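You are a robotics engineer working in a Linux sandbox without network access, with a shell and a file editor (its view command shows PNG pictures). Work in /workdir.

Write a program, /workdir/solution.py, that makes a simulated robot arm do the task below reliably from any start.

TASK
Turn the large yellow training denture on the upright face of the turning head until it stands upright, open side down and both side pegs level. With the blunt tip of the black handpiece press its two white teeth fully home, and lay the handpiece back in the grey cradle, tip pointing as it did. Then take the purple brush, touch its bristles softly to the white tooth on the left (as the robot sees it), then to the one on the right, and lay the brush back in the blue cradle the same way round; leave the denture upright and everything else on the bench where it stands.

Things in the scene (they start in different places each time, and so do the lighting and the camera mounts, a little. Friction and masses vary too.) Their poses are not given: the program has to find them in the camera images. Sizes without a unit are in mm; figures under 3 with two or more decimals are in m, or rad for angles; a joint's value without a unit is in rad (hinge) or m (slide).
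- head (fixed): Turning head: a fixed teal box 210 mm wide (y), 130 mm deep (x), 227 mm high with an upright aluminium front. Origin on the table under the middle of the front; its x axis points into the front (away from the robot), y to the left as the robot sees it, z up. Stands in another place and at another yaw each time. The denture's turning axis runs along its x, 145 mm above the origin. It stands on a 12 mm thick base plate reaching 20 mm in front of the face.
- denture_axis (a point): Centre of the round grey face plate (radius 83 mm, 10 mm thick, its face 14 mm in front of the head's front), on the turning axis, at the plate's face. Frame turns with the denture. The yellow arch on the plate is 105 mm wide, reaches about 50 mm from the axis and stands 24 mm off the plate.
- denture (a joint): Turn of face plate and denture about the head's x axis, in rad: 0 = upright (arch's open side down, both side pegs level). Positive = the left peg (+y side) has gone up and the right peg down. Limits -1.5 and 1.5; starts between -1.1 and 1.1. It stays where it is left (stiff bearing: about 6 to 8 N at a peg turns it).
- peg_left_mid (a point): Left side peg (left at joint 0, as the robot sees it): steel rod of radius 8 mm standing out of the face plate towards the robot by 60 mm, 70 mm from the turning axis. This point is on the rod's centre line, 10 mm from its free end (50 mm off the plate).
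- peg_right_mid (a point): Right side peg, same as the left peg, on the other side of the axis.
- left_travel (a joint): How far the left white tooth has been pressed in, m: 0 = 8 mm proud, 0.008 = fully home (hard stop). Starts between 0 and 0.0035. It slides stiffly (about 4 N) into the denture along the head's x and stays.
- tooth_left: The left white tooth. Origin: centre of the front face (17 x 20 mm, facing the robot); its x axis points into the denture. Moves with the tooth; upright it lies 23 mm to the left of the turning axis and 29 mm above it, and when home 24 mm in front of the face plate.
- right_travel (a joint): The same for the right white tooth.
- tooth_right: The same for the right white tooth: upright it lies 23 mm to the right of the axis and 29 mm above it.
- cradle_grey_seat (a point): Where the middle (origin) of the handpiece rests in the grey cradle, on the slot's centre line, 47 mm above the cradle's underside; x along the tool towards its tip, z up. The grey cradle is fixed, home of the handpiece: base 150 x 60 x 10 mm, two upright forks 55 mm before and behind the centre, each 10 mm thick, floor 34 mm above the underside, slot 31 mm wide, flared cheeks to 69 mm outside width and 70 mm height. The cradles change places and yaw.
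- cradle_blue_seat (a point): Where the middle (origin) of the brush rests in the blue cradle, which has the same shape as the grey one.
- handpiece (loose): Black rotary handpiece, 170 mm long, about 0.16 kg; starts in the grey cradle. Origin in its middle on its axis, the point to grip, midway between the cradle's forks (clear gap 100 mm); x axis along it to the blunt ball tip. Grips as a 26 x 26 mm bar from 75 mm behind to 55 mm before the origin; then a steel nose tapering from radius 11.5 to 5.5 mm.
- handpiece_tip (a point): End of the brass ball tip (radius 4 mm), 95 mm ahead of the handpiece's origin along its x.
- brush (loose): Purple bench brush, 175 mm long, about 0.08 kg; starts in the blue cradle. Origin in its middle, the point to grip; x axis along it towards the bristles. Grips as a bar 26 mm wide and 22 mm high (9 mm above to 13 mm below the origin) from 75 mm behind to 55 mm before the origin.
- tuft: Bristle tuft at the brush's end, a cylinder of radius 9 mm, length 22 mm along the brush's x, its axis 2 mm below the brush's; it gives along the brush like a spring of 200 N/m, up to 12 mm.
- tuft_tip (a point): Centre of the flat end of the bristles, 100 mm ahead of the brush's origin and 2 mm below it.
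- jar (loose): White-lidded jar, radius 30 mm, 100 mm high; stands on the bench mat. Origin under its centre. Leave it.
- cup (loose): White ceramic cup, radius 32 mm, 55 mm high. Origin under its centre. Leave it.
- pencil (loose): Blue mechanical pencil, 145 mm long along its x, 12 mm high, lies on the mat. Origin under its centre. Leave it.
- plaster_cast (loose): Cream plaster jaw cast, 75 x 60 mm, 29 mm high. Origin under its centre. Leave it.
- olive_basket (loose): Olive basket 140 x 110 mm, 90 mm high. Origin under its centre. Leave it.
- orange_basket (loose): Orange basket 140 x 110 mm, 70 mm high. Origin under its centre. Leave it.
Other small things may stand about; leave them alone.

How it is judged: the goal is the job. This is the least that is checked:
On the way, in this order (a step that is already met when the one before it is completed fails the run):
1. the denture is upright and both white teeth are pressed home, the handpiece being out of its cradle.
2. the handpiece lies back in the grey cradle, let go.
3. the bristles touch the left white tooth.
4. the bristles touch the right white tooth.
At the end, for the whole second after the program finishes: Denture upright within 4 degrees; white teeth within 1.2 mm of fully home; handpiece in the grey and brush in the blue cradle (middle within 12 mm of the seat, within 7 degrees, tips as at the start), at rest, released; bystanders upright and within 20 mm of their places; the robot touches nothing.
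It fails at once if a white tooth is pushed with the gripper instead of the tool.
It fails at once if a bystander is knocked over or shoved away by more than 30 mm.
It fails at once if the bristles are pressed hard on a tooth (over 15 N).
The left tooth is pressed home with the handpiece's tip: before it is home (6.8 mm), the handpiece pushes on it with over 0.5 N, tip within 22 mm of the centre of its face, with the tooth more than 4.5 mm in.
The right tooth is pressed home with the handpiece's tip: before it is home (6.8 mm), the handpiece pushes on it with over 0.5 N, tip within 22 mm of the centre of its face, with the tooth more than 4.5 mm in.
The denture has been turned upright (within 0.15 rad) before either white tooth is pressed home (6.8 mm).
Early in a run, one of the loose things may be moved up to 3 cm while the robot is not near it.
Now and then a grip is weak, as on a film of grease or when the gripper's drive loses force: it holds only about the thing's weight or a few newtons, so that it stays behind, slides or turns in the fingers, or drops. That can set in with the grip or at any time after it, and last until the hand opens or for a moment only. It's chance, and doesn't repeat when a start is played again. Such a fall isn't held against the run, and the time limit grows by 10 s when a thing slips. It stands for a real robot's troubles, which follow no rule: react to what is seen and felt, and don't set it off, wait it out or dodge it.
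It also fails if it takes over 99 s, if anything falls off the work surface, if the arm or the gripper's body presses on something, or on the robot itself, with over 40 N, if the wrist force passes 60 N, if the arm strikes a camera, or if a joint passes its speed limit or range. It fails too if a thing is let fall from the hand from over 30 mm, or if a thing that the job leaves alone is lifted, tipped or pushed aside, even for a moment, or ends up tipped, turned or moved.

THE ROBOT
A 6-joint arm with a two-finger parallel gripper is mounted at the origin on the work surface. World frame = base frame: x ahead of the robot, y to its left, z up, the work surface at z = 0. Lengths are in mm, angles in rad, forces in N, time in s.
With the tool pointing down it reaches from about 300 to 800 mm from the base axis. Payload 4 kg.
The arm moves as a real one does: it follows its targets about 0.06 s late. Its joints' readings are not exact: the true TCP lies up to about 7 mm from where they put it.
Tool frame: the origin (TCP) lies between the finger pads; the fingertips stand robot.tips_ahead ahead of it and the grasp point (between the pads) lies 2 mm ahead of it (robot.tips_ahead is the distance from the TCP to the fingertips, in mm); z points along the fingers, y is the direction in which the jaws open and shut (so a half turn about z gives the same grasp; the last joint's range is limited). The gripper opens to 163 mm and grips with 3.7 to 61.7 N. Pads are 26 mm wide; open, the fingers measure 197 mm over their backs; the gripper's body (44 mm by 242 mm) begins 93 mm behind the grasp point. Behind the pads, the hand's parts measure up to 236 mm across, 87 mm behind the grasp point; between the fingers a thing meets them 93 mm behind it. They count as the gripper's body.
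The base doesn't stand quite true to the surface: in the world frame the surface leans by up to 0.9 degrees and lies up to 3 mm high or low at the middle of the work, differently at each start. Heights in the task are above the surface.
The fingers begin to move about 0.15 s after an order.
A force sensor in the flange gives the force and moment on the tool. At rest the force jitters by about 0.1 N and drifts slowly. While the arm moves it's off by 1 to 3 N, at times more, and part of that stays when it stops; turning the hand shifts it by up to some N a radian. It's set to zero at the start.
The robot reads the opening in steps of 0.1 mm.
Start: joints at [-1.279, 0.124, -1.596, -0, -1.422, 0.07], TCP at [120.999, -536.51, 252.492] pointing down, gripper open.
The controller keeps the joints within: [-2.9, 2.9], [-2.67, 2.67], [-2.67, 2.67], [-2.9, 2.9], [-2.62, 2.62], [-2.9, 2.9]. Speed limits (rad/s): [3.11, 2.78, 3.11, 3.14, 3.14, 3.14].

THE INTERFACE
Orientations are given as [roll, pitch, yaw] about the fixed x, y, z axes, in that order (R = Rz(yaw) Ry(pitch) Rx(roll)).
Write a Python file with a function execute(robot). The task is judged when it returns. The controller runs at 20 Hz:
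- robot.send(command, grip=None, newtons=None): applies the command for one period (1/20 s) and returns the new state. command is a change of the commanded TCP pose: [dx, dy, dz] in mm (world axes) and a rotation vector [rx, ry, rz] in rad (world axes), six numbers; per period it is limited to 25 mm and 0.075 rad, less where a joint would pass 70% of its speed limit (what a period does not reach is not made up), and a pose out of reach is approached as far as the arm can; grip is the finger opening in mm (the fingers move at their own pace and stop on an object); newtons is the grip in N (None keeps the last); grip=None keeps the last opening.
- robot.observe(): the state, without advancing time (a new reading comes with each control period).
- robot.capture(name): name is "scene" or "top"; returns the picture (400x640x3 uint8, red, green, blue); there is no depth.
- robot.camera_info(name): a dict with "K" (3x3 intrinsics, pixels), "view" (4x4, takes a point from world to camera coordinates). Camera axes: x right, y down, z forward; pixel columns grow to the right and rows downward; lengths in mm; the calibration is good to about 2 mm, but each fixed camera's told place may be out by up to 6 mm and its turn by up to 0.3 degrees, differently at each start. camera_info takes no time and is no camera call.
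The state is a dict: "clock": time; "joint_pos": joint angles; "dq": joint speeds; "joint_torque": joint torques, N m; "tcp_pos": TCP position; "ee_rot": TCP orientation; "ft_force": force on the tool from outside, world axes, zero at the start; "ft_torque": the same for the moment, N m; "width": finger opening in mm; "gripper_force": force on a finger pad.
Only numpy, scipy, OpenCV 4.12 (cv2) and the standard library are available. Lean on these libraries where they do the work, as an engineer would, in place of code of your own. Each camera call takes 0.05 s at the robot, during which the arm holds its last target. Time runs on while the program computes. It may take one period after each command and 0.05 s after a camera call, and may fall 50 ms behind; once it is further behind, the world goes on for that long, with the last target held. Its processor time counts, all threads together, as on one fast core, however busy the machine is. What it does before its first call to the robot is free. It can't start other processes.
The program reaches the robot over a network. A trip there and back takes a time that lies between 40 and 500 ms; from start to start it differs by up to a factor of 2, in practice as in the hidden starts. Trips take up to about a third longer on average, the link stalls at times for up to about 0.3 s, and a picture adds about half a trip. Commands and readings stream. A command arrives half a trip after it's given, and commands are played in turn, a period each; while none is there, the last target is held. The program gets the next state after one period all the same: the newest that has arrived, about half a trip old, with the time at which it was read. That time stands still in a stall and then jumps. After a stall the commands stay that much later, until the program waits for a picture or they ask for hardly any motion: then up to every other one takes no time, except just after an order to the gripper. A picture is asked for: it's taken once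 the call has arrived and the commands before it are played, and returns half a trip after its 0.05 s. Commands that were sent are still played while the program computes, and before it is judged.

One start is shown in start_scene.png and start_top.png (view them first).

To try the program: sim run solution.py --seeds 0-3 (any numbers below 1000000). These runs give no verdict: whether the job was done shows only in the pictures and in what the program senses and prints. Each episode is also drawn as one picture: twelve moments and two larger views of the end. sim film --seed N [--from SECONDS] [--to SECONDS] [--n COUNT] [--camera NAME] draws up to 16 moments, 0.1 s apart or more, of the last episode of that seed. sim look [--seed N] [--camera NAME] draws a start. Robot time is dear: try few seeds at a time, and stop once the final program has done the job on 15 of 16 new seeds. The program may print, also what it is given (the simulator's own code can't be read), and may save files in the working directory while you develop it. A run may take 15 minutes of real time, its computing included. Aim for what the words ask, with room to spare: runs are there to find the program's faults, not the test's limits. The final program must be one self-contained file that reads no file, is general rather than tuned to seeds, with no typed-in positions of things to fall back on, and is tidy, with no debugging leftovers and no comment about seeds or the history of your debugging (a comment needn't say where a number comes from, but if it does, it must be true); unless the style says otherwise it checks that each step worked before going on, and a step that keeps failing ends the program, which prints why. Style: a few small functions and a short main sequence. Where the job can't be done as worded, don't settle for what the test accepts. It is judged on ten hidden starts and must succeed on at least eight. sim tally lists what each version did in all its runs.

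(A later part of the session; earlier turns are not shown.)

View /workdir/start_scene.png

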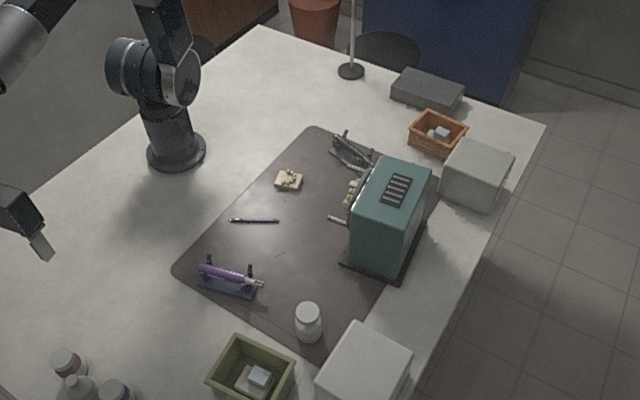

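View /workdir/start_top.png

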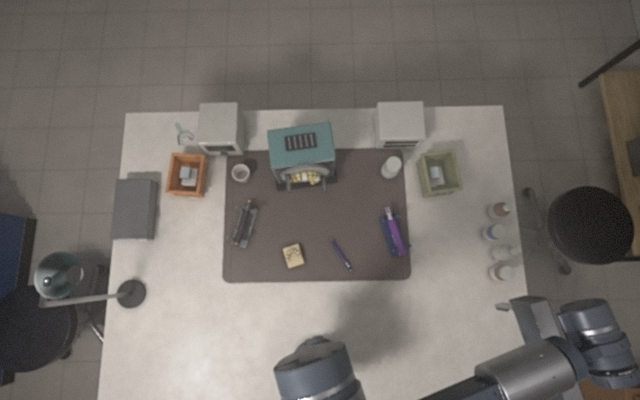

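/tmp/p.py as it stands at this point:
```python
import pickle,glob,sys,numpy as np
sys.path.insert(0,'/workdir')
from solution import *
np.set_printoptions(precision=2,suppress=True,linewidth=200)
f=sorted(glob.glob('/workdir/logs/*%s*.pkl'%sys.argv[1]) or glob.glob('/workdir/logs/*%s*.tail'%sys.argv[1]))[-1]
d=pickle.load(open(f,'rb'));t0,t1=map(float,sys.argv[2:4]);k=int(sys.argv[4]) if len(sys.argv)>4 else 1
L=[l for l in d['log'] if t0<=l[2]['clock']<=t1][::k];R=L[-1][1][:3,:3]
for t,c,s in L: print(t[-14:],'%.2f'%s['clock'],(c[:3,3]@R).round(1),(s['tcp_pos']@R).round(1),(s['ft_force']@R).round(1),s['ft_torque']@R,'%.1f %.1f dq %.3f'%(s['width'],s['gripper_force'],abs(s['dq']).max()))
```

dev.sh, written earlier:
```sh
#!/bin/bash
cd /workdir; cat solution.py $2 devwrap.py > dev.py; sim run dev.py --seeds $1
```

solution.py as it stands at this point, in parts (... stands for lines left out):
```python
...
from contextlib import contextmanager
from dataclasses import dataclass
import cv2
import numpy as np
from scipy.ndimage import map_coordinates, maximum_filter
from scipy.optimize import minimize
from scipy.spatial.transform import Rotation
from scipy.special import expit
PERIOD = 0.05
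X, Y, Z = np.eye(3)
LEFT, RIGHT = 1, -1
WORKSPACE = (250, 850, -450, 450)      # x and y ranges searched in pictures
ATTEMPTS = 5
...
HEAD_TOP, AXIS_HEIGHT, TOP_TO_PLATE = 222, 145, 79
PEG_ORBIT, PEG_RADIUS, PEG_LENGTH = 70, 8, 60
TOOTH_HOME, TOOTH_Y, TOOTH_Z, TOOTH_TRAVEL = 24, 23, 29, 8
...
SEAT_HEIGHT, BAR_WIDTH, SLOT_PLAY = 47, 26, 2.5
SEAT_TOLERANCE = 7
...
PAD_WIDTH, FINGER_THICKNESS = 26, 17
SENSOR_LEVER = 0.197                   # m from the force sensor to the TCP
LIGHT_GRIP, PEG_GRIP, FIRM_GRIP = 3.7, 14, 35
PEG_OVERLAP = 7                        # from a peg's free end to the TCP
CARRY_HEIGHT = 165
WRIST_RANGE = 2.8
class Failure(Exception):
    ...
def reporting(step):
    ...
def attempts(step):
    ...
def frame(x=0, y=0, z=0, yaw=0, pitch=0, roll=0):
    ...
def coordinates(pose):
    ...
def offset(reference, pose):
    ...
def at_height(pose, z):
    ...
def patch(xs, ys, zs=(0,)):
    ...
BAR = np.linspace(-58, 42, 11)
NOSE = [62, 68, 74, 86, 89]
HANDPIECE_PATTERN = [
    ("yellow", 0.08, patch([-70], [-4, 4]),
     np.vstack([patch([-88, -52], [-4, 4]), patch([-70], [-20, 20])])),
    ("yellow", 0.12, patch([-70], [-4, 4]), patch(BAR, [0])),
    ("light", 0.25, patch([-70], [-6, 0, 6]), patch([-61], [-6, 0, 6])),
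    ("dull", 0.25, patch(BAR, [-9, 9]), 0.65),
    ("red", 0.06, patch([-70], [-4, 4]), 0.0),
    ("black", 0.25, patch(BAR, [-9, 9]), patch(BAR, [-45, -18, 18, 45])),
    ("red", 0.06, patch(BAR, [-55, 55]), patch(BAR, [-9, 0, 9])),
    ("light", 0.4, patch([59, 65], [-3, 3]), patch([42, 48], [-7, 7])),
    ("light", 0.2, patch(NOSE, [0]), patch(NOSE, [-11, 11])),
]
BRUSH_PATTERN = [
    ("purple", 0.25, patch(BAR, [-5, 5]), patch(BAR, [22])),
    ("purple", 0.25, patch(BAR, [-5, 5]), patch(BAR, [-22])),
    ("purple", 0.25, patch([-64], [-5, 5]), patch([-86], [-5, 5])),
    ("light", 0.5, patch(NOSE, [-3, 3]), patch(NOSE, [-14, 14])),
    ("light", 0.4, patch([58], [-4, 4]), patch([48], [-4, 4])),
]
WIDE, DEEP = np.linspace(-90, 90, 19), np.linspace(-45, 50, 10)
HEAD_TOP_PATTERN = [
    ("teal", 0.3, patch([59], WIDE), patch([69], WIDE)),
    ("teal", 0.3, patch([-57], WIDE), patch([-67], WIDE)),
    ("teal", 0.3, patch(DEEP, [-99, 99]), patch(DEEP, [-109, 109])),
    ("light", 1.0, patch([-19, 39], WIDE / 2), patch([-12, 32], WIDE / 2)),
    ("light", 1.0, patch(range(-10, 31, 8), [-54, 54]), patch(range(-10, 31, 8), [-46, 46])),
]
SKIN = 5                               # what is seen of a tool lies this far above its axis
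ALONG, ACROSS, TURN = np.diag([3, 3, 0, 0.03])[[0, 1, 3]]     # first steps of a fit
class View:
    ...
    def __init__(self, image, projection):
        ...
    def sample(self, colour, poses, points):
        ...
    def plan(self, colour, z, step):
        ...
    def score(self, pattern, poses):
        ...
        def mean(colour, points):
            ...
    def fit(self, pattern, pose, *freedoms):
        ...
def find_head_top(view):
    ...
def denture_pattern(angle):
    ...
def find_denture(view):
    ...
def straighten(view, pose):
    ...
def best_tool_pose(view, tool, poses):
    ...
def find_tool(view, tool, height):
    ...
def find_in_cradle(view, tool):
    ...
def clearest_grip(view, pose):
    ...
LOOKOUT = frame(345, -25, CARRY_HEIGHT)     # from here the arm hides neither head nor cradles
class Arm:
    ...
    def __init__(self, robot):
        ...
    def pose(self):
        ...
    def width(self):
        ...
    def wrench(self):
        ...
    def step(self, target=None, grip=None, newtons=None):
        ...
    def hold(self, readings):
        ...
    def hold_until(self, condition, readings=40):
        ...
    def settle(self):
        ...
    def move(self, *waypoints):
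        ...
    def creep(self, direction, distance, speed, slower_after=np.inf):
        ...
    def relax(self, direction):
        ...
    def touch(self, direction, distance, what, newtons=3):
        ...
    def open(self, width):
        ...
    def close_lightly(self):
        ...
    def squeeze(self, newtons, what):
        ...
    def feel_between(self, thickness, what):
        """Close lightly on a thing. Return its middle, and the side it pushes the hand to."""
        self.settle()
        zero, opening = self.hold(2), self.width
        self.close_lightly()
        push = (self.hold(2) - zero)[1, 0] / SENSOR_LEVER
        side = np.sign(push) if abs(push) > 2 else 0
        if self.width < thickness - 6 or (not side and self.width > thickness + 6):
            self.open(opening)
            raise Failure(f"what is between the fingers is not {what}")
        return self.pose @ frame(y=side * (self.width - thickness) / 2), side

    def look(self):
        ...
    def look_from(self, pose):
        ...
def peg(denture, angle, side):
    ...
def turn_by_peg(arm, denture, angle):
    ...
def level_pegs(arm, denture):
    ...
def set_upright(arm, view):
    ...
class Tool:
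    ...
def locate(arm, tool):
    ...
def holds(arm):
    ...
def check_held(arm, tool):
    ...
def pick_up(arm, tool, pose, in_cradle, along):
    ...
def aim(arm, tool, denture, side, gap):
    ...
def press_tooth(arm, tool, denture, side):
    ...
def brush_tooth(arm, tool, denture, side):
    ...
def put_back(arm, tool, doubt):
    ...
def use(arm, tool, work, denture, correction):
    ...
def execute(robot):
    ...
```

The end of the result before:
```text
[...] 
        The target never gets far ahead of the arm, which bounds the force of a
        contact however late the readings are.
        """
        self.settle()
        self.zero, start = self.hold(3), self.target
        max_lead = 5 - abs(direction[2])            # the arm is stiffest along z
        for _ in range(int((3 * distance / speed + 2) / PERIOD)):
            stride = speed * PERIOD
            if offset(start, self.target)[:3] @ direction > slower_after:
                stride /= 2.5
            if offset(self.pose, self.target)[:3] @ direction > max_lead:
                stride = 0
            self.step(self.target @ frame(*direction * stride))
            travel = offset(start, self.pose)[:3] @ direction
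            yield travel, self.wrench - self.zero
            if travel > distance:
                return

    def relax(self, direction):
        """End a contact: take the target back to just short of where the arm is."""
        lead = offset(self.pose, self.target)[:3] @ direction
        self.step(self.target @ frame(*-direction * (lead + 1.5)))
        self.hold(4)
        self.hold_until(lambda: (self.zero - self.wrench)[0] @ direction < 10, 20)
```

```bash
cd /workdir && ./dev.sh 20 i1.py; sim tally | tail -3
```

```text
seed 20: stopped at 99.01 s: out of time (99.01 s, 0.98 s of it while the program computed)
  peaks (forces smoothed over 0.04 s; joint_speed as a share of its limit): {'wrist_N': 26.34, 'joint_speed': 0.42}
  printed:
    log 1799230401588_13407
      0.0-  0.0 find_tool [456.3 234.4 47.0 | 16.9 0.0]
      0.0-  0.0 find_tool [467.4 -267.6 47.0 | -7.6 0.0]
      0.0-  0.0 find_denture ([613.9 -7.5 145.0 | 0.8 0.0], 0.42)
      4.0-  5.7   touch [534.7 54.8 171.6 | 0.8 -0.1]
      6.8-  7.7   feel ([554.9 59.8 173.0 | 0.8 -0.1], 1.00)
     10.1- 10.9   feel ([554.5 65.8 143.7 | 0.8 -0.1], 0)
      0.0- 11.3 turn_by_peg [608.5 -3.5 145.0 | 0.8 0.0]
     11.3- 15.8 level_pegs [608.5 -3.5 140.9 | 0.8 0.0]
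     15.8- 16.9 locate ([456.3 234.4 47.0 | 16.9 0.0], True, 0)
     19.3- 21.2   touch [451.1 238.0 70.5 | 17.0 -0.1]
     22.3- 23.4   feel ([450.6 237.7 41.9 | 16.9 -0.0], 0)
     16.9- 24.9 pick_up None
     24.9- 29.2 press_tooth None
     29.2- 32.3 press_tooth FAIL the handpiece has left the fingers
    Trouble in the work with the handpiece: the handpiece has left the fingers.
     36.0- 36.0 find_tool [470.2 -28.0 13.0 | 32.8 0.0]
     32.3- 36.0 locate ([470.2 -28.0 13.0 | 32.8 0.0], False, 0)
     40.0- 41.6   touch [465.2 -24.3 59.0 | 32.8 -0.1]
     42.7- 44.1   feel FAIL what is between the fingers is not the handpiece
     36.0- 44.1 pick_up FAIL what is between the fingers is not the handpiece
    Trouble in the work with the handpiece: what is between the fingers is not the handpiece.
     48.5- 48.5 find_tool [471.2 -31.0 13.0 | 31.6 0.0]
     44.1- 48.5 locate ([471.2 -31.0 13.0 | 31.6 0.0], False, 0)
     52.5- 54.1   touch [466.2 -27.4 58.9 | 31.6 -0.1]
     55.2- 56.3   feel FAIL what is between the fingers is not the handpiece
     48.5- 56.3 pick_up FAIL what is between the fingers is not the handpiece
    Trouble in the work with the handpiece: what is between the fingers is not the handpiece.
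     60.7- 60.7 find_tool [472.2 -32.8 13.0 | 30.5 0.0]
     56.3- 60.7 locate ([472.2 -32.8 13.0 | 30.5 0.0], False, 0)
     64.6- 66.3   touch [467.2 -29.2 58.4 | 30.5 -0.1]
     67.4- 68.4   feel ([466.5 -29.2 34.9 | 30.5 -0.1], 0)
     60.7- 70.0 pick_up None
     70.0- 74.6 press_tooth FAIL no hard stop was felt; the handpiece has slipped
    Trouble in the work with the handpiece: no hard stop was felt; the handpiece has slipped.
     74.6- 82.1 put_back None
     82.1- 84.1 locate ([454.4 233.8 47.0 | 16.9 0.0], True, 0)
     86.5- 88.5   touch [449.2 237.6 69.6 | 17.0 -0.1]
     89.5- 90.6   feel ([448.5 237.2 40.9 | 16.9 -0.0], 0)
     84.1- 92.1 pick_up None
     92.1- 96.4 press_tooth None
seed 20 drawn, picture: /workdir/pics/film_75_20.png
1 run
version 17, dev.py: 1 runs, on seeds 36; peak wrist force 28 N, highest fall 0 mm, largest shift of a thing to be left alone 0 mm
version 18, dev.py: 1 runs, on seeds 20; peak wrist force 26 N, highest fall 104 mm, largest shift of a thing to be left alone 5 mm
The program as it stands hasn't run.
```

View /workdir/pics/film_75_20.png

```bash
cd /workdir && cat /tmp/pics.py; python3 /tmp/pics.py 13407; python3 /tmp/p.py 13407 40 45 2
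```

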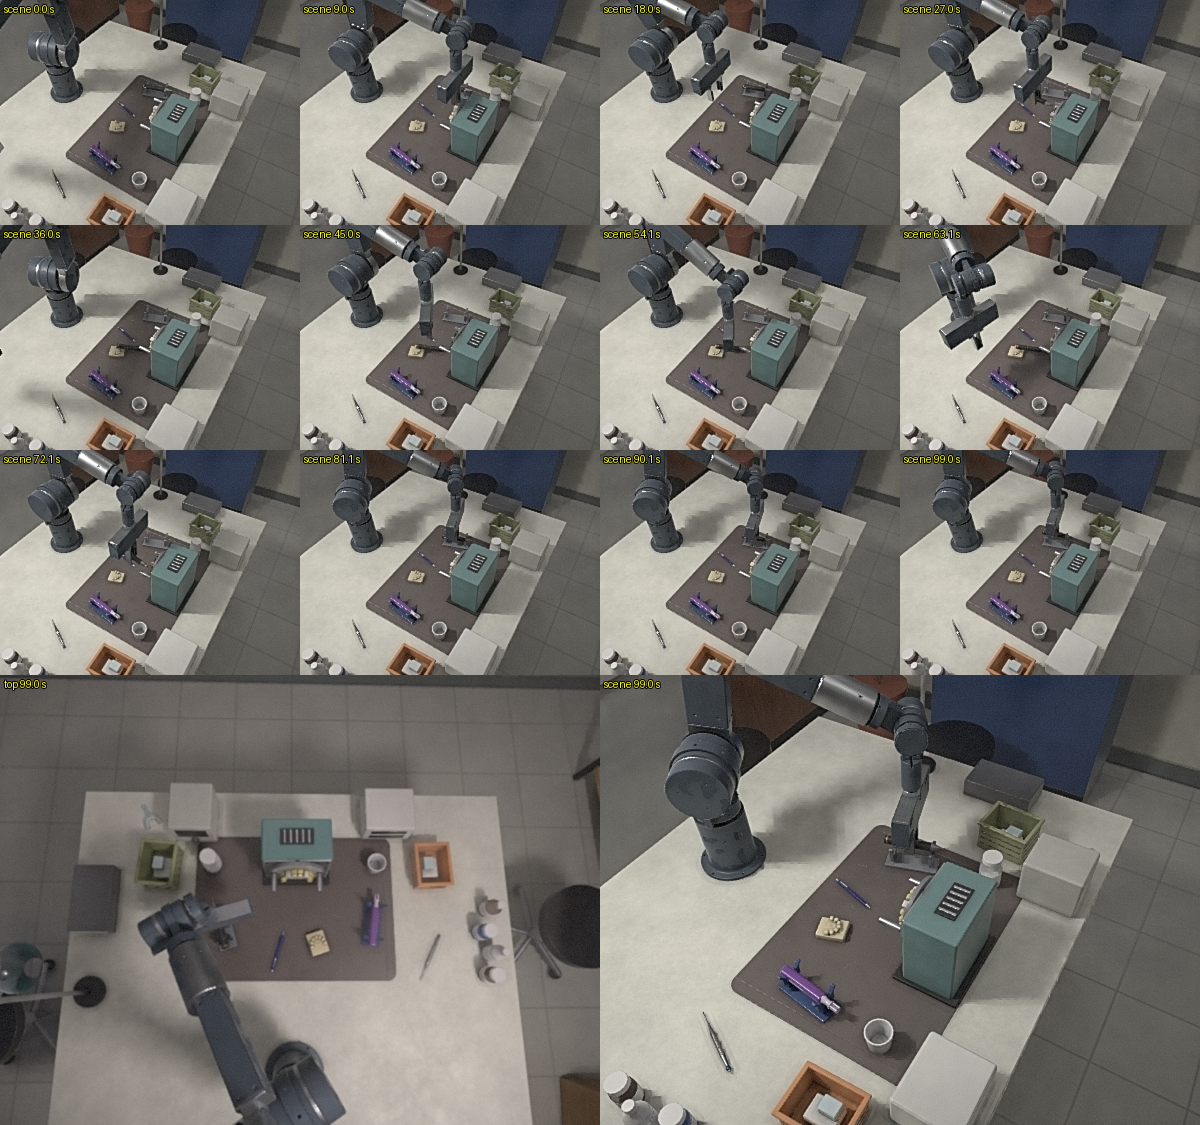

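```text
import sys,glob; sys.path[:0]=['/tmp','/workdir']
from v import *
ims=[]
for a in sys.argv[1:]:
  d=pickle.load(open(glob.glob(f'/workdir/logs/*{a}.pkl')[0],'rb'))
  for t,im,P,T in d['pics']:
    im=im.astype(np.float32)
    c=-np.linalg.solve(P[:,:3],P[:,3])
    if c[0]<600: o=rect((im,P),50,300,720,-400,400,2)
    else:
        q=P@T[:,3];x,y=q[:2]/q[2]; o=cv2.resize(cv2.getRectSubPix(im,(100,53),(x+15,y)),(400,210),interpolation=cv2.INTER_CUBIC)
    o=np.ascontiguousarray(np.clip(o*1.4,0,255).astype(np.uint8));cv2.putText(o,'%s %.1f'%(a,t),(3,14),0,.5,(255,0,0));ims.append(o)
sheet(ims,5,'/tmp/a.png')
pick_up 40.00 [ 407.4 -225.2   69.9] [ 406.6 -225.9   70.9] [-8.2 -7.3 -1. ] [-0.08  0.1  -0.13] 0.4 0.0 dq 0.083
pick_up/touch 40.10 [ 407.4 -225.2   69.9] [ 406.8 -226.    69.8] [-7.8 -7.1  0. ] [-0.07  0.09 -0.12] 0.4 0.0 dq 0.005
pick_up/touch 40.20 [ 407.4 -225.2   69.9] [ 407.1 -226.1   70.4] [-7.9 -7.2  0.1] [-0.06  0.09 -0.12] 0.4 0.0 dq 0.014
pick_up/touch 40.30 [ 407.4 -225.2   69.3] [ 407.3 -226.2   70.9] [-7.8 -7.5  0.4] [-0.07  0.08 -0.13] 0.4 0.0 dq 0.008
pick_up/touch 40.40 [ 407.4 -225.2   68. ] [ 407.6 -226.3   71.1] [-8.  -7.2 -0.4] [-0.07  0.11 -0.12] 0.4 0.0 dq 0.024
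pick_up/touch 40.50 [ 407.4 -225.2   66.7] [ 408.4 -226.5   70.9] [-7.4 -7.   0.3] [-0.06  0.1  -0.13] 0.4 0.0 dq 0.027
pick_up/touch 40.60 [ 407.4 -225.2   66. ] [ 408.3 -226.4   69.8] [-7.6 -7.6 -0.2] [-0.08  0.08 -0.12] 0.4 0.0 dq 0.026
pick_up/touch 40.70 [ 407.4 -225.2   64.7] [ 407.7 -225.9   68.1] [-8.2 -7.   0.1] [-0.07  0.1  -0.15] 0.4 0.0 dq 0.027
pick_up/touch 40.80 [ 407.4 -225.2   63.4] [ 407.6 -225.8   66.5] [-8.  -6.9  0.8] [-0.09  0.09 -0.14] 0.4 0.0 dq 0.029
pick_up/touch 40.90 [ 407.4 -225.2   62.1] [ 407.4 -225.7   64.8] [-8.  -7.4  0.4] [-0.09  0.1  -0.13] 0.4 0.0 dq 0.028
pick_up/touch 41.00 [ 407.4 -225.2   60.8] [ 407.3 -225.7   63.3] [-8.5 -7.   0.2] [-0.09  0.11 -0.13] 0.4 0.0 dq 0.029
pick_up/touch 41.10 [ 407.4 -225.2   59.5] [ 407.3 -225.6   62. ] [-8.5 -7.3  0.4] [-0.07  0.09 -0.16] 0.4 0.0 dq 0.029
pick_up/touch 41.20 [ 407.4 -225.2   58.2] [ 407.3 -225.6   60.7] [-8.6 -7.5  0.4] [-0.09  0.1  -0.15] 0.4 0.0 dq 0.030
pick_up/touch 41.30 [ 407.4 -225.2   56.9] [ 407.4 -225.7   59.5] [-8.5 -7.3  2.5] [-0.16  0.16 -0.14] 0.4 1.2 dq 0.027
pick_up/touch 41.40 [ 407.4 -225.2   60.5] [ 407.8 -225.9   58.5] [-8.3 -7.6  6.8] [-0.27  0.19 -0.14] 0.4 2.9 dq 0.029
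pick_up/touch 41.50 [ 407.4 -225.2   60.5] [ 407.9 -225.9   58.3] [-6.6 -7.3  5.2] [-0.19 -0.19 -0.14] 0.4 2.6 dq 0.036
pick_up/touch 41.60 [ 407.4 -225.2   60.5] [ 407.1 -225.5   59.4] [-7.4 -7.  -0.1] [-0.08  0.05 -0.14] 0.4 0.1 dq 0.026
pick_up 41.70 [ 407.4 -225.2   62.5] [ 406.8 -225.4   59.6] [-7.6 -7.  -0.3] [-0.09  0.06 -0.14] 0.4 0.1 dq 0.009
pick_up 41.80 [ 407.4 -225.2   62.5] [ 406.1 -225.1   60.1] [-7.9 -7.7 -0.4] [-0.1   0.06 -0.13] 0.5 0.0 dq 0.072
pick_up 41.90 [ 407.4 -225.2   62.5] [ 406.  -225.    61.9] [-8.  -7.4  0. ] [-0.08  0.08 -0.12] 0.5 0.0 dq 0.027
pick_up 42.00 [ 407.4 -225.2   62.5] [ 406.3 -225.1   62.4] [-8.  -7.6  0.2] [-0.08  0.09 -0.14] 8.4 0.0 dq 0.001
pick_up 42.10 [ 407.4 -225.2   62.5] [ 406.2 -225.1   62.4] [-7.8 -7.2 -0.3] [-0.07  0.1  -0.16] 26.6 0.0 dq 0.007
pick_up 42.20 [ 407.4 -225.2   62.5] [ 406.6 -225.3   62.8] [-8.4 -7.6 -0.1] [-0.08  0.11 -0.13] 43.8 0.0 dq 0.010
pick_up 42.23 [ 407.4 -225.2   62.1] [ 406.8 -225.3   62.9] [-8.4 -7.7 -0.3] [-0.07  0.1  -0.14] 45.5 0.0 dq 0.009
pick_up 42.40 [ 407.4 -225.2   56.5] [ 407.2 -225.6   63.3] [-8.1 -7.1 -0.2] [-0.08  0.11 -0.14] 47.9 0.0 dq 0.003
pick_up 42.50 [ 407.4 -225.2   45.4] [ 407.2 -225.6   63.3] [-8.4 -7.2 -0.1] [-0.07  0.09 -0.14] 48.0 0.0 dq 0.006
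pick_up 42.60 [ 407.4 -225.2   36.8] [ 410.  -226.8   60.3] [-7.5 -7.2  1.8] [-0.09  0.08 -0.15] 48.0 0.0 dq 0.253
pick_up 42.70 [ 407.4 -225.2   35. ] [ 410.8 -227.2   48.9] [-7.2 -6.8  1.1] [-0.09  0.08 -0.13] 48.0 0.0 dq 0.242
pick_up/feel 42.80 [ 407.4 -225.2   35. ] [ 406.9 -225.4   36.2] [-7.8 -7.4 -1.5] [-0.08  0.11 -0.13] 48.0 0.0 dq 0.141
pick_up/feel 42.90 [ 407.4 -225.2   35. ] [ 405.2 -224.7   32.8] [-7.8 -7.2  0.1] [-0.07  0.09 -0.15] 48.0 0.0 dq 0.007
pick_up/feel 43.00 [ 407.4 -225.2   35. ] [ 405.9 -225.    33.8] [-7.6 -7.2  0.1] [-0.08  0.1  -0.15] 48.0 0.0 dq 0.030
pick_up/feel 43.10 [ 407.4 -225.2   35. ] [ 406.6 -225.3   35. ] [-7.9 -7.3  0.7] [-0.08  0.09 -0.15] 48.0 0.0 dq 0.019
pick_up/feel 43.20 [ 407.4 -225.2   35. ] [ 406.9 -225.4   35.5] [-8.3 -7.3 -0.1] [-0.08  0.11 -0.15] 48.0 0.0 dq 0.002
pick_up/feel 43.30 [ 407.4 -225.2   35. ] [ 406.9 -225.4   35.5] [-8.3 -7.2 -0.2] [-0.08  0.09 -0.14] 48.0 0.0 dq 0.001
pick_up/feel 43.40 [ 407.4 -225.2   35. ] [ 406.9 -225.4   35.5] [-8.6 -7.6 -0.2] [-0.08  0.09 -0.14] 48.0 0.0 dq 0.001
pick_up/feel 43.50 [ 407.4 -225.2   35. ] [ 406.9 -225.4   35.5] [-7.8 -7.   0.2] [-0.    0.04 -0.17] 41.3 0.2 dq 0.002
pick_up/feel 43.60 [ 407.4 -225.2   35. ] [ 406.9 -225.4   35.5] [-8.3 -7.  -0.1] [-0.01  0.06 -0.16] 33.9 3.6 dq 0.001
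pick_up/feel 43.70 [ 407.4 -225.2   35. ] [ 406.9 -225.4   35.5] [-8.  -6.9 -0.2] [ 0.    0.05 -0.14] 33.9 3.6 dq 0.001
pick_up/feel 43.80 [ 407.4 -225.2   35. ] [ 406.9 -225.4   35.5] [-8.  -6.9 -0.2] [-0.    0.06 -0.17] 33.9 3.6 dq 0.002
pick_up/feel 43.90 [ 407.4 -225.2   35. ] [ 406.9 -225.4   35.5] [-7.9 -7.   0.2] [-0.    0.05 -0.16] 33.9 3.6 dq 0.002
pick_up/feel 44.00 [ 407.4 -225.2   35. ] [ 406.9 -225.4   35.5] [-8.5 -6.9  0.1] [-0.06  0.08 -0.15] 34.6 0.2 dq 0.001
pick_up/feel 44.10 [ 407.4 -225.2   35. ] [ 406.9 -225.4   35.5] [-8.2 -7.2 -0. ] [-0.09  0.08 -0.14] 45.4 0.0 dq 0.001
locate 44.20 [ 407.4 -225.2   36.2] [ 406.9 -225.4   35.5] [-8.2 -7.7 -0.1] [-0.07  0.1  -0.14] 47.7 0.0 dq 0.001
locate 44.30 [ 407.4 -225.2   43.3] [ 407.  -225.5   35.7] [-8.1 -7.2 -0.5] [-0.08  0.1  -0.13] 48.0 0.0 dq 0.018
locate 44.40 [ 407.4 -225.2   58.1] [ 406.7 -225.3   39.1] [-8.1 -7.5 -0.7] [-0.07  0.1  -0.16] 48.0 0.0 dq 0.208
locate 44.50 [ 407.4 -225.2   79.7] [ 405.9 -225.    50.8] [-8.6 -8.4 -1.1] [-0.08  0.11 -0.15] 48.0 0.0 dq 0.353
locate 44.60 [ 407.4 -225.2  104.6] [ 406.5 -225.2   70.9] [-7.9 -7.2 -0.1] [-0.09  0.09 -0.15] 48.0 0.0 dq 0.487
locate 44.70 [ 407.4 -225.2  128.7] [ 407.2 -225.5   96.3] [-7.5 -7.  -0.8] [-0.07  0.09 -0.15] 48.0 0.0 dq 0.545
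locate 44.80 [ 406.  -224.5  148.1] [ 408.  -225.9  122.6] [-9.2 -7.5  0.7] [-0.07  0.11 -0.15] 48.0 0.0 dq 0.511
locate 44.90 [ 399.  -221.2  160.1] [ 408.5 -226.1  145.3] [-8.  -7.8 -0.1] [-0.09  0.08 -0.15] 48.0 0.0 dq 0.393
locate 45.00 [ 385.  -214.5  164.7] [ 405.2 -224.6  160.7] [-8.  -7.1  0. ] [-0.09  0.08 -0.13] 48.0 0.0 dq 0.423
```

```bash
cd /workdir && sed -i 's/(not side and self.width > thickness + 6)/(not side and self.width > thickness + 9)/' solution.py && sim run solution.py --seeds 200-207; sim tally | tail -2
```

```text
seed 200: ran (71.53 s, 0.39 s of it while the program computed)
  peaks (forces smoothed over 0.04 s; joint_speed as a share of its limit): {'wrist_N': 29.1, 'joint_speed': 0.39}
  printed:
    Done: denture upright, teeth home and brushed, tools in their cradles.
seed 201: ran (66.03 s, 0.5 s of it while the program computed)
  peaks (forces smoothed over 0.04 s; joint_speed as a share of its limit): {'wrist_N': 27.4, 'joint_speed': 0.35}
  printed:
    Done: denture upright, teeth home and brushed, tools in their cradles.
seed 202: ran (65.23 s, 0.28 s of it while the program computed)
  peaks (forces smoothed over 0.04 s; joint_speed as a share of its limit): {'wrist_N': 26.83, 'joint_speed': 0.35}
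  printed:
    Done: denture upright, teeth home and brushed, tools in their cradles.
seed 203: ran (66.67 s, 0.36 s of it while the program computed)
  peaks (forces smoothed over 0.04 s; joint_speed as a share of its limit): {'wrist_N': 28.25, 'joint_speed': 0.38}
  printed:
    Done: denture upright, teeth home and brushed, tools in their cradles.
seed 204: ran (87.77 s, 0.2 s of it while the program computed)
  peaks (forces smoothed over 0.04 s; joint_speed as a share of its limit): {'wrist_N': 33.92, 'joint_speed': 0.39}
  printed:
    Trouble in the work with the handpiece: no hard stop was felt; the handpiece has slipped.
    Done: denture upright, teeth home and brushed, tools in their cradles.
seed 205: ran (68.26 s, 0.48 s of it while the program computed)
  peaks (forces smoothed over 0.04 s; joint_speed as a share of its limit): {'wrist_N': 42.9, 'joint_speed': 0.37}
  printed:
    Done: denture upright, teeth home and brushed, tools in their cradles.
seed 206: ran (67.36 s, 0.33 s of it while the program computed)
  peaks (forces smoothed over 0.04 s; joint_speed as a share of its limit): {'wrist_N': 27.57, 'joint_speed': 0.38}
  printed:
    Done: denture upright, teeth home and brushed, tools in their cradles.
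seed 207: ran (68.91 s, 0.24 s of it while the program computed)
  peaks (forces smoothed over 0.04 s; joint_speed as a share of its limit): {'wrist_N': 30.81, 'joint_speed': 0.38}
  printed:
    Done: denture upright, teeth home and brushed, tools in their cradles.
seed 200 drawn, picture: /workdir/pics/film_83_200.png
seed 201 drawn, picture: /workdir/pics/film_83_201.png
seed 202 drawn, picture: /workdir/pics/film_83_202.png
seed 203 drawn, picture: /workdir/pics/film_83_203.png
seed 204 drawn, picture: /workdir/pics/film_83_204.png
seed 205 drawn, picture: /workdir/pics/film_83_205.png
seed 206 drawn, picture: /workdir/pics/film_83_206.png
seed 207 drawn, picture: /workdir/pics/film_83_207.png
8 run
version 18, dev.py: 1 runs, on seeds 20; peak wrist force 26 N, highest fall 104 mm, largest shift of a thing to be left alone 5 mm
version 19, solution.py as it stands: 8 runs, on seeds 200-207; peak wrist force 43 N, highest fall 0 mm, largest shift of a thing to be left alone 0 mm
```

View /workdir/pics/film_83_204.png

View /workdir/pics/film_83_205.png

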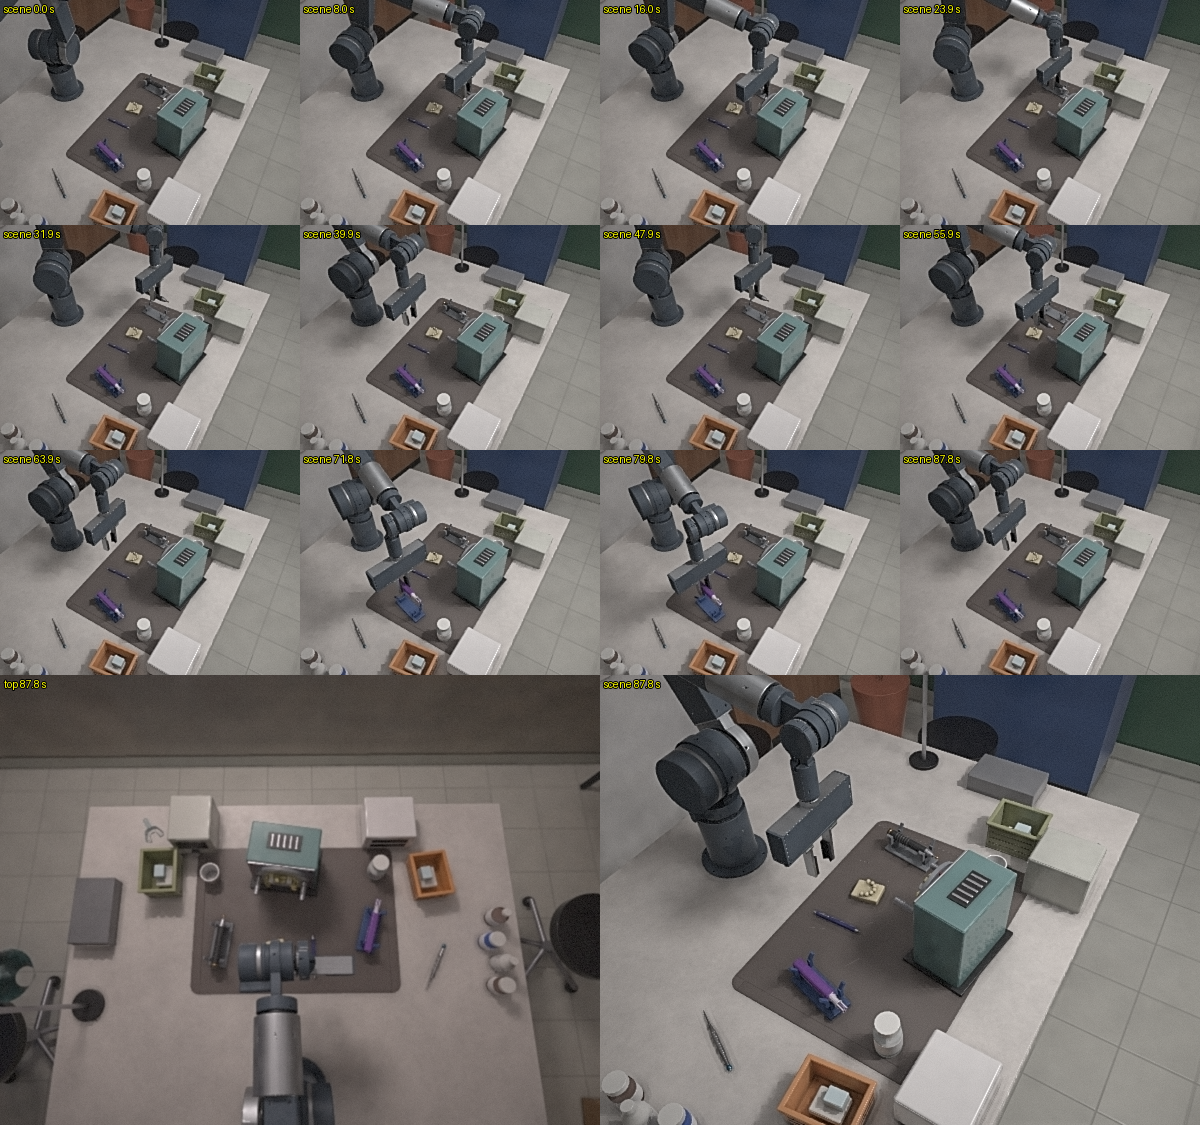

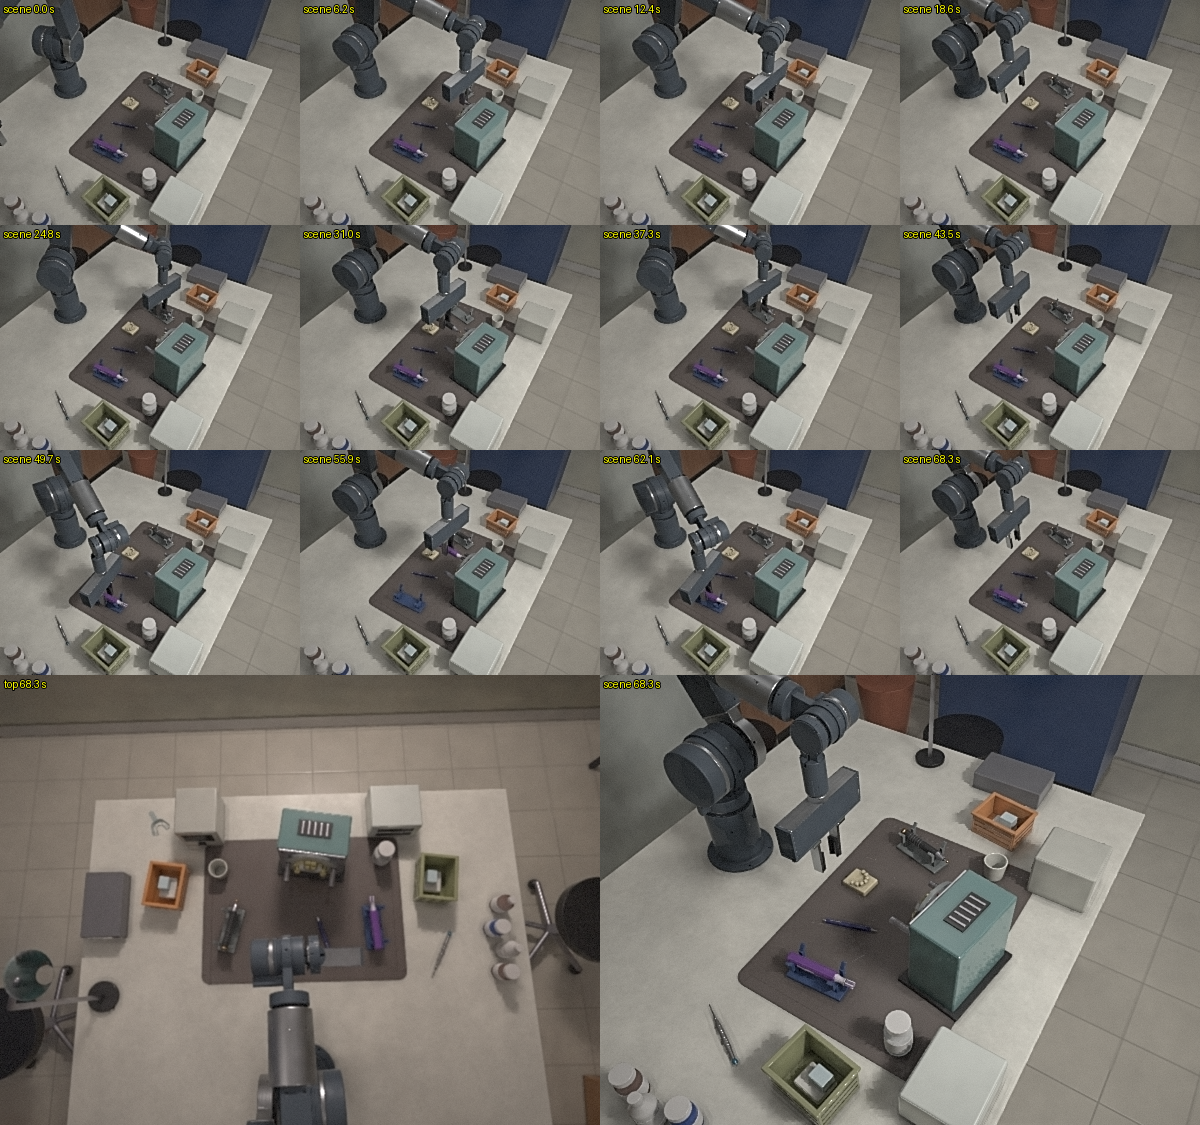

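```bash
cd /workdir && sim run solution.py --seeds 208-215; sim tally | tail -1
```

```text
seed 208: ran (67.35 s, 0.32 s of it while the program computed)
  peaks (forces smoothed over 0.04 s; joint_speed as a share of its limit): {'wrist_N': 29.27, 'joint_speed': 0.38}
  printed:
    Done: denture upright, teeth home and brushed, tools in their cradles.
seed 209: ran (67.04 s, 0.32 s of it while the program computed)
  peaks (forces smoothed over 0.04 s; joint_speed as a share of its limit): {'wrist_N': 28.67, 'joint_speed': 0.43}
  printed:
    Done: denture upright, teeth home and brushed, tools in their cradles.
seed 210: ran (65.28 s, 0.38 s of it while the program computed)
  peaks (forces smoothed over 0.04 s; joint_speed as a share of its limit): {'wrist_N': 29.62, 'joint_speed': 0.35}
  printed:
    Done: denture upright, teeth home and brushed, tools in their cradles.
seed 211: ran (66.83 s, 0.62 s of it while the program computed)
  peaks (forces smoothed over 0.04 s; joint_speed as a share of its limit): {'wrist_N': 35.72, 'joint_speed': 0.34}
  printed:
    Done: denture upright, teeth home and brushed, tools in their cradles.
seed 212: ran (84.32 s, 0.55 s of it while the program computed)
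  peaks (forces smoothed over 0.04 s; joint_speed as a share of its limit): {'wrist_N': 31.92, 'joint_speed': 0.38}
  printed:
    Trouble in turning the denture: the pegs did not come level.
    Done: denture upright, teeth home and brushed, tools in their cradles.
seed 213: ran (66.1 s, 0.2 s of it while the program computed)
  peaks (forces smoothed over 0.04 s; joint_speed as a share of its limit): {'wrist_N': 26.14, 'joint_speed': 0.37}
  printed:
    Done: denture upright, teeth home and brushed, tools in their cradles.
seed 214: ran (65.39 s, 0.42 s of it while the program computed)
  peaks (forces smoothed over 0.04 s; joint_speed as a share of its limit): {'wrist_N': 33.68, 'joint_speed': 0.4}
  printed:
    Done: denture upright, teeth home and brushed, tools in their cradles.
seed 215: ran (68.1 s, 0.17 s of it while the program computed)
  peaks (forces smoothed over 0.04 s; joint_speed as a share of its limit): {'wrist_N': 28.55, 'joint_speed': 0.36}
  printed:
    Done: denture upright, teeth home and brushed, tools in their cradles.
seed 208 drawn, picture: /workdir/pics/film_91_208.png
seed 209 drawn, picture: /workdir/pics/film_91_209.png
seed 210 drawn, picture: /workdir/pics/film_91_210.png
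seed 211 drawn, picture: /workdir/pics/film_91_211.png
seed 212 drawn, picture: /workdir/pics/film_91_212.png
seed 213 drawn, picture: /workdir/pics/film_91_213.png
seed 214 drawn, picture: /workdir/pics/film_91_214.png
seed 215 drawn, picture: /workdir/pics/film_91_215.png
8 run
version 19, solution.py as it stands: 16 runs, on seeds 200-215; peak wrist force 43 N, highest fall 2 mm, largest shift of a thing to be left alone 0 mm
```

```bash
cd /workdir && sim film --seed 212 --from 4 --to 36 --n 16; python3 - <<'E'
import cv2,glob,numpy as np
fs=sorted(glob.glob('pics/film_83_2*.png')+glob.glob('pics/film_91_2*.png'))
t=[]
for f in fs:
    im=cv2.imread(f)[675:,:600][115:325,150:450]
    im=cv2.convertScaleAbs(cv2.resize(im,(450,315),interpolation=cv2.INTER_CUBIC),alpha=1.5)
    cv2.putText(im,f[-7:-4],(4,16),0,.6,(0,0,255),2);t.append(im)
cv2.imwrite('/tmp/ends.png',np.vstack([np.hstack(t[i:i+4]) for i in range(0,16,4)]))
E
```

View /tmp/ends.png

```text
picture: /workdir/pics/part_3_212.png
```

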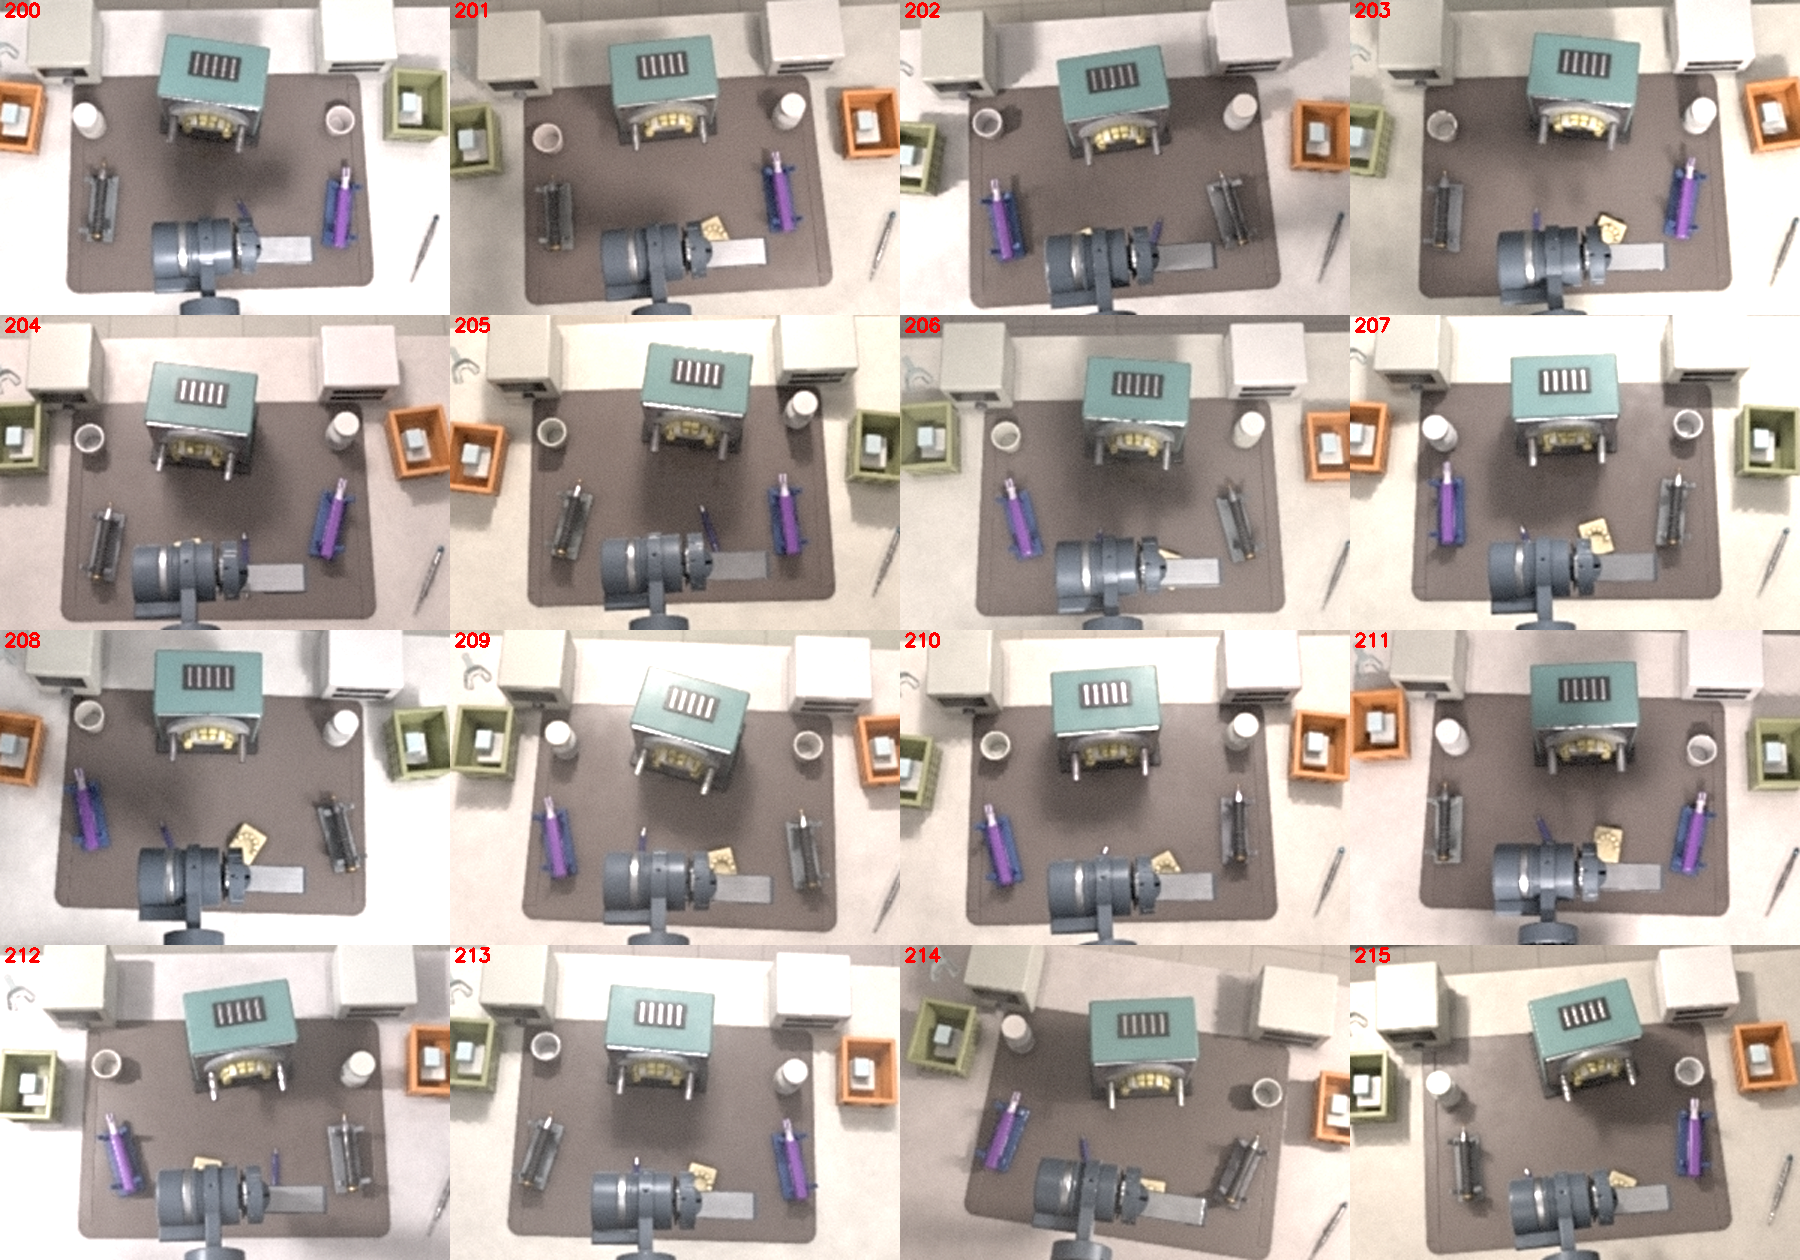

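View /workdir/pics/part_3_212.png

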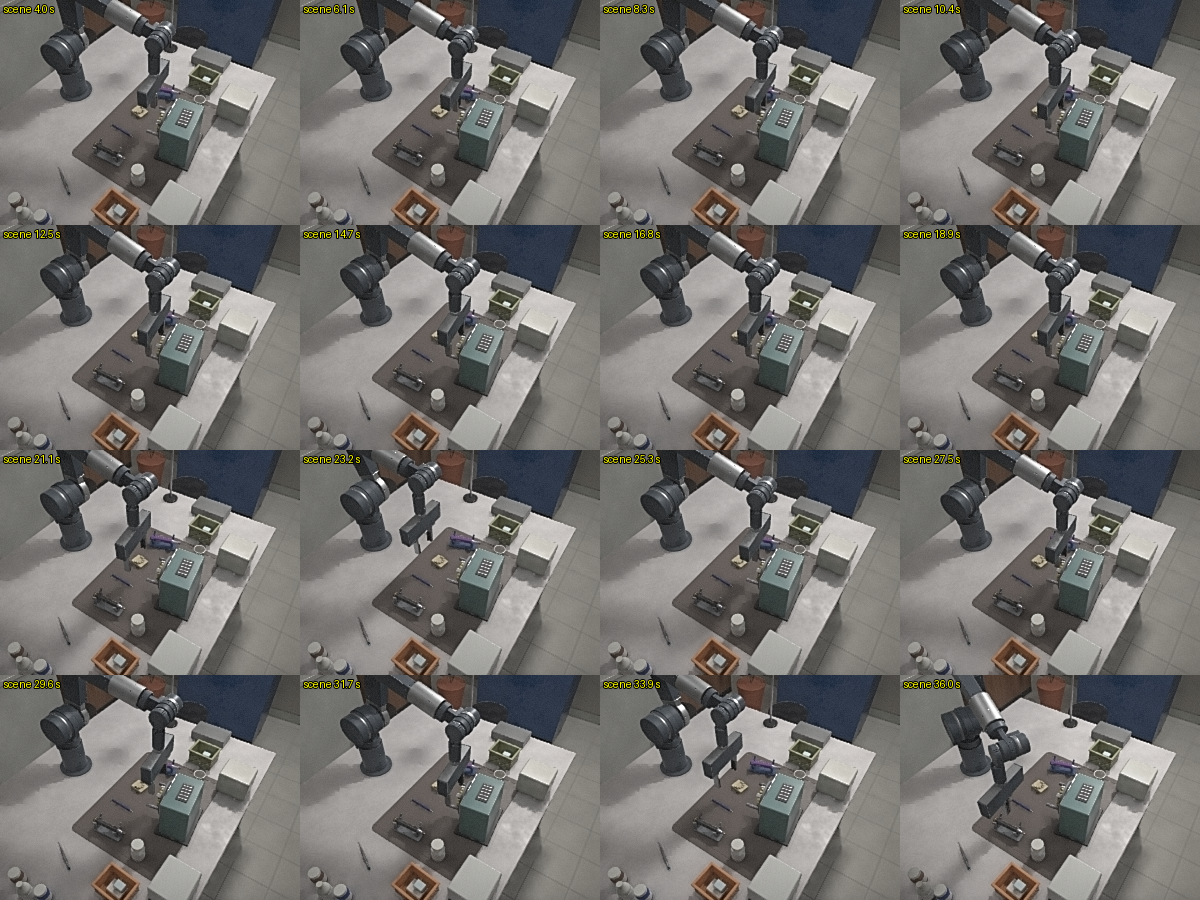

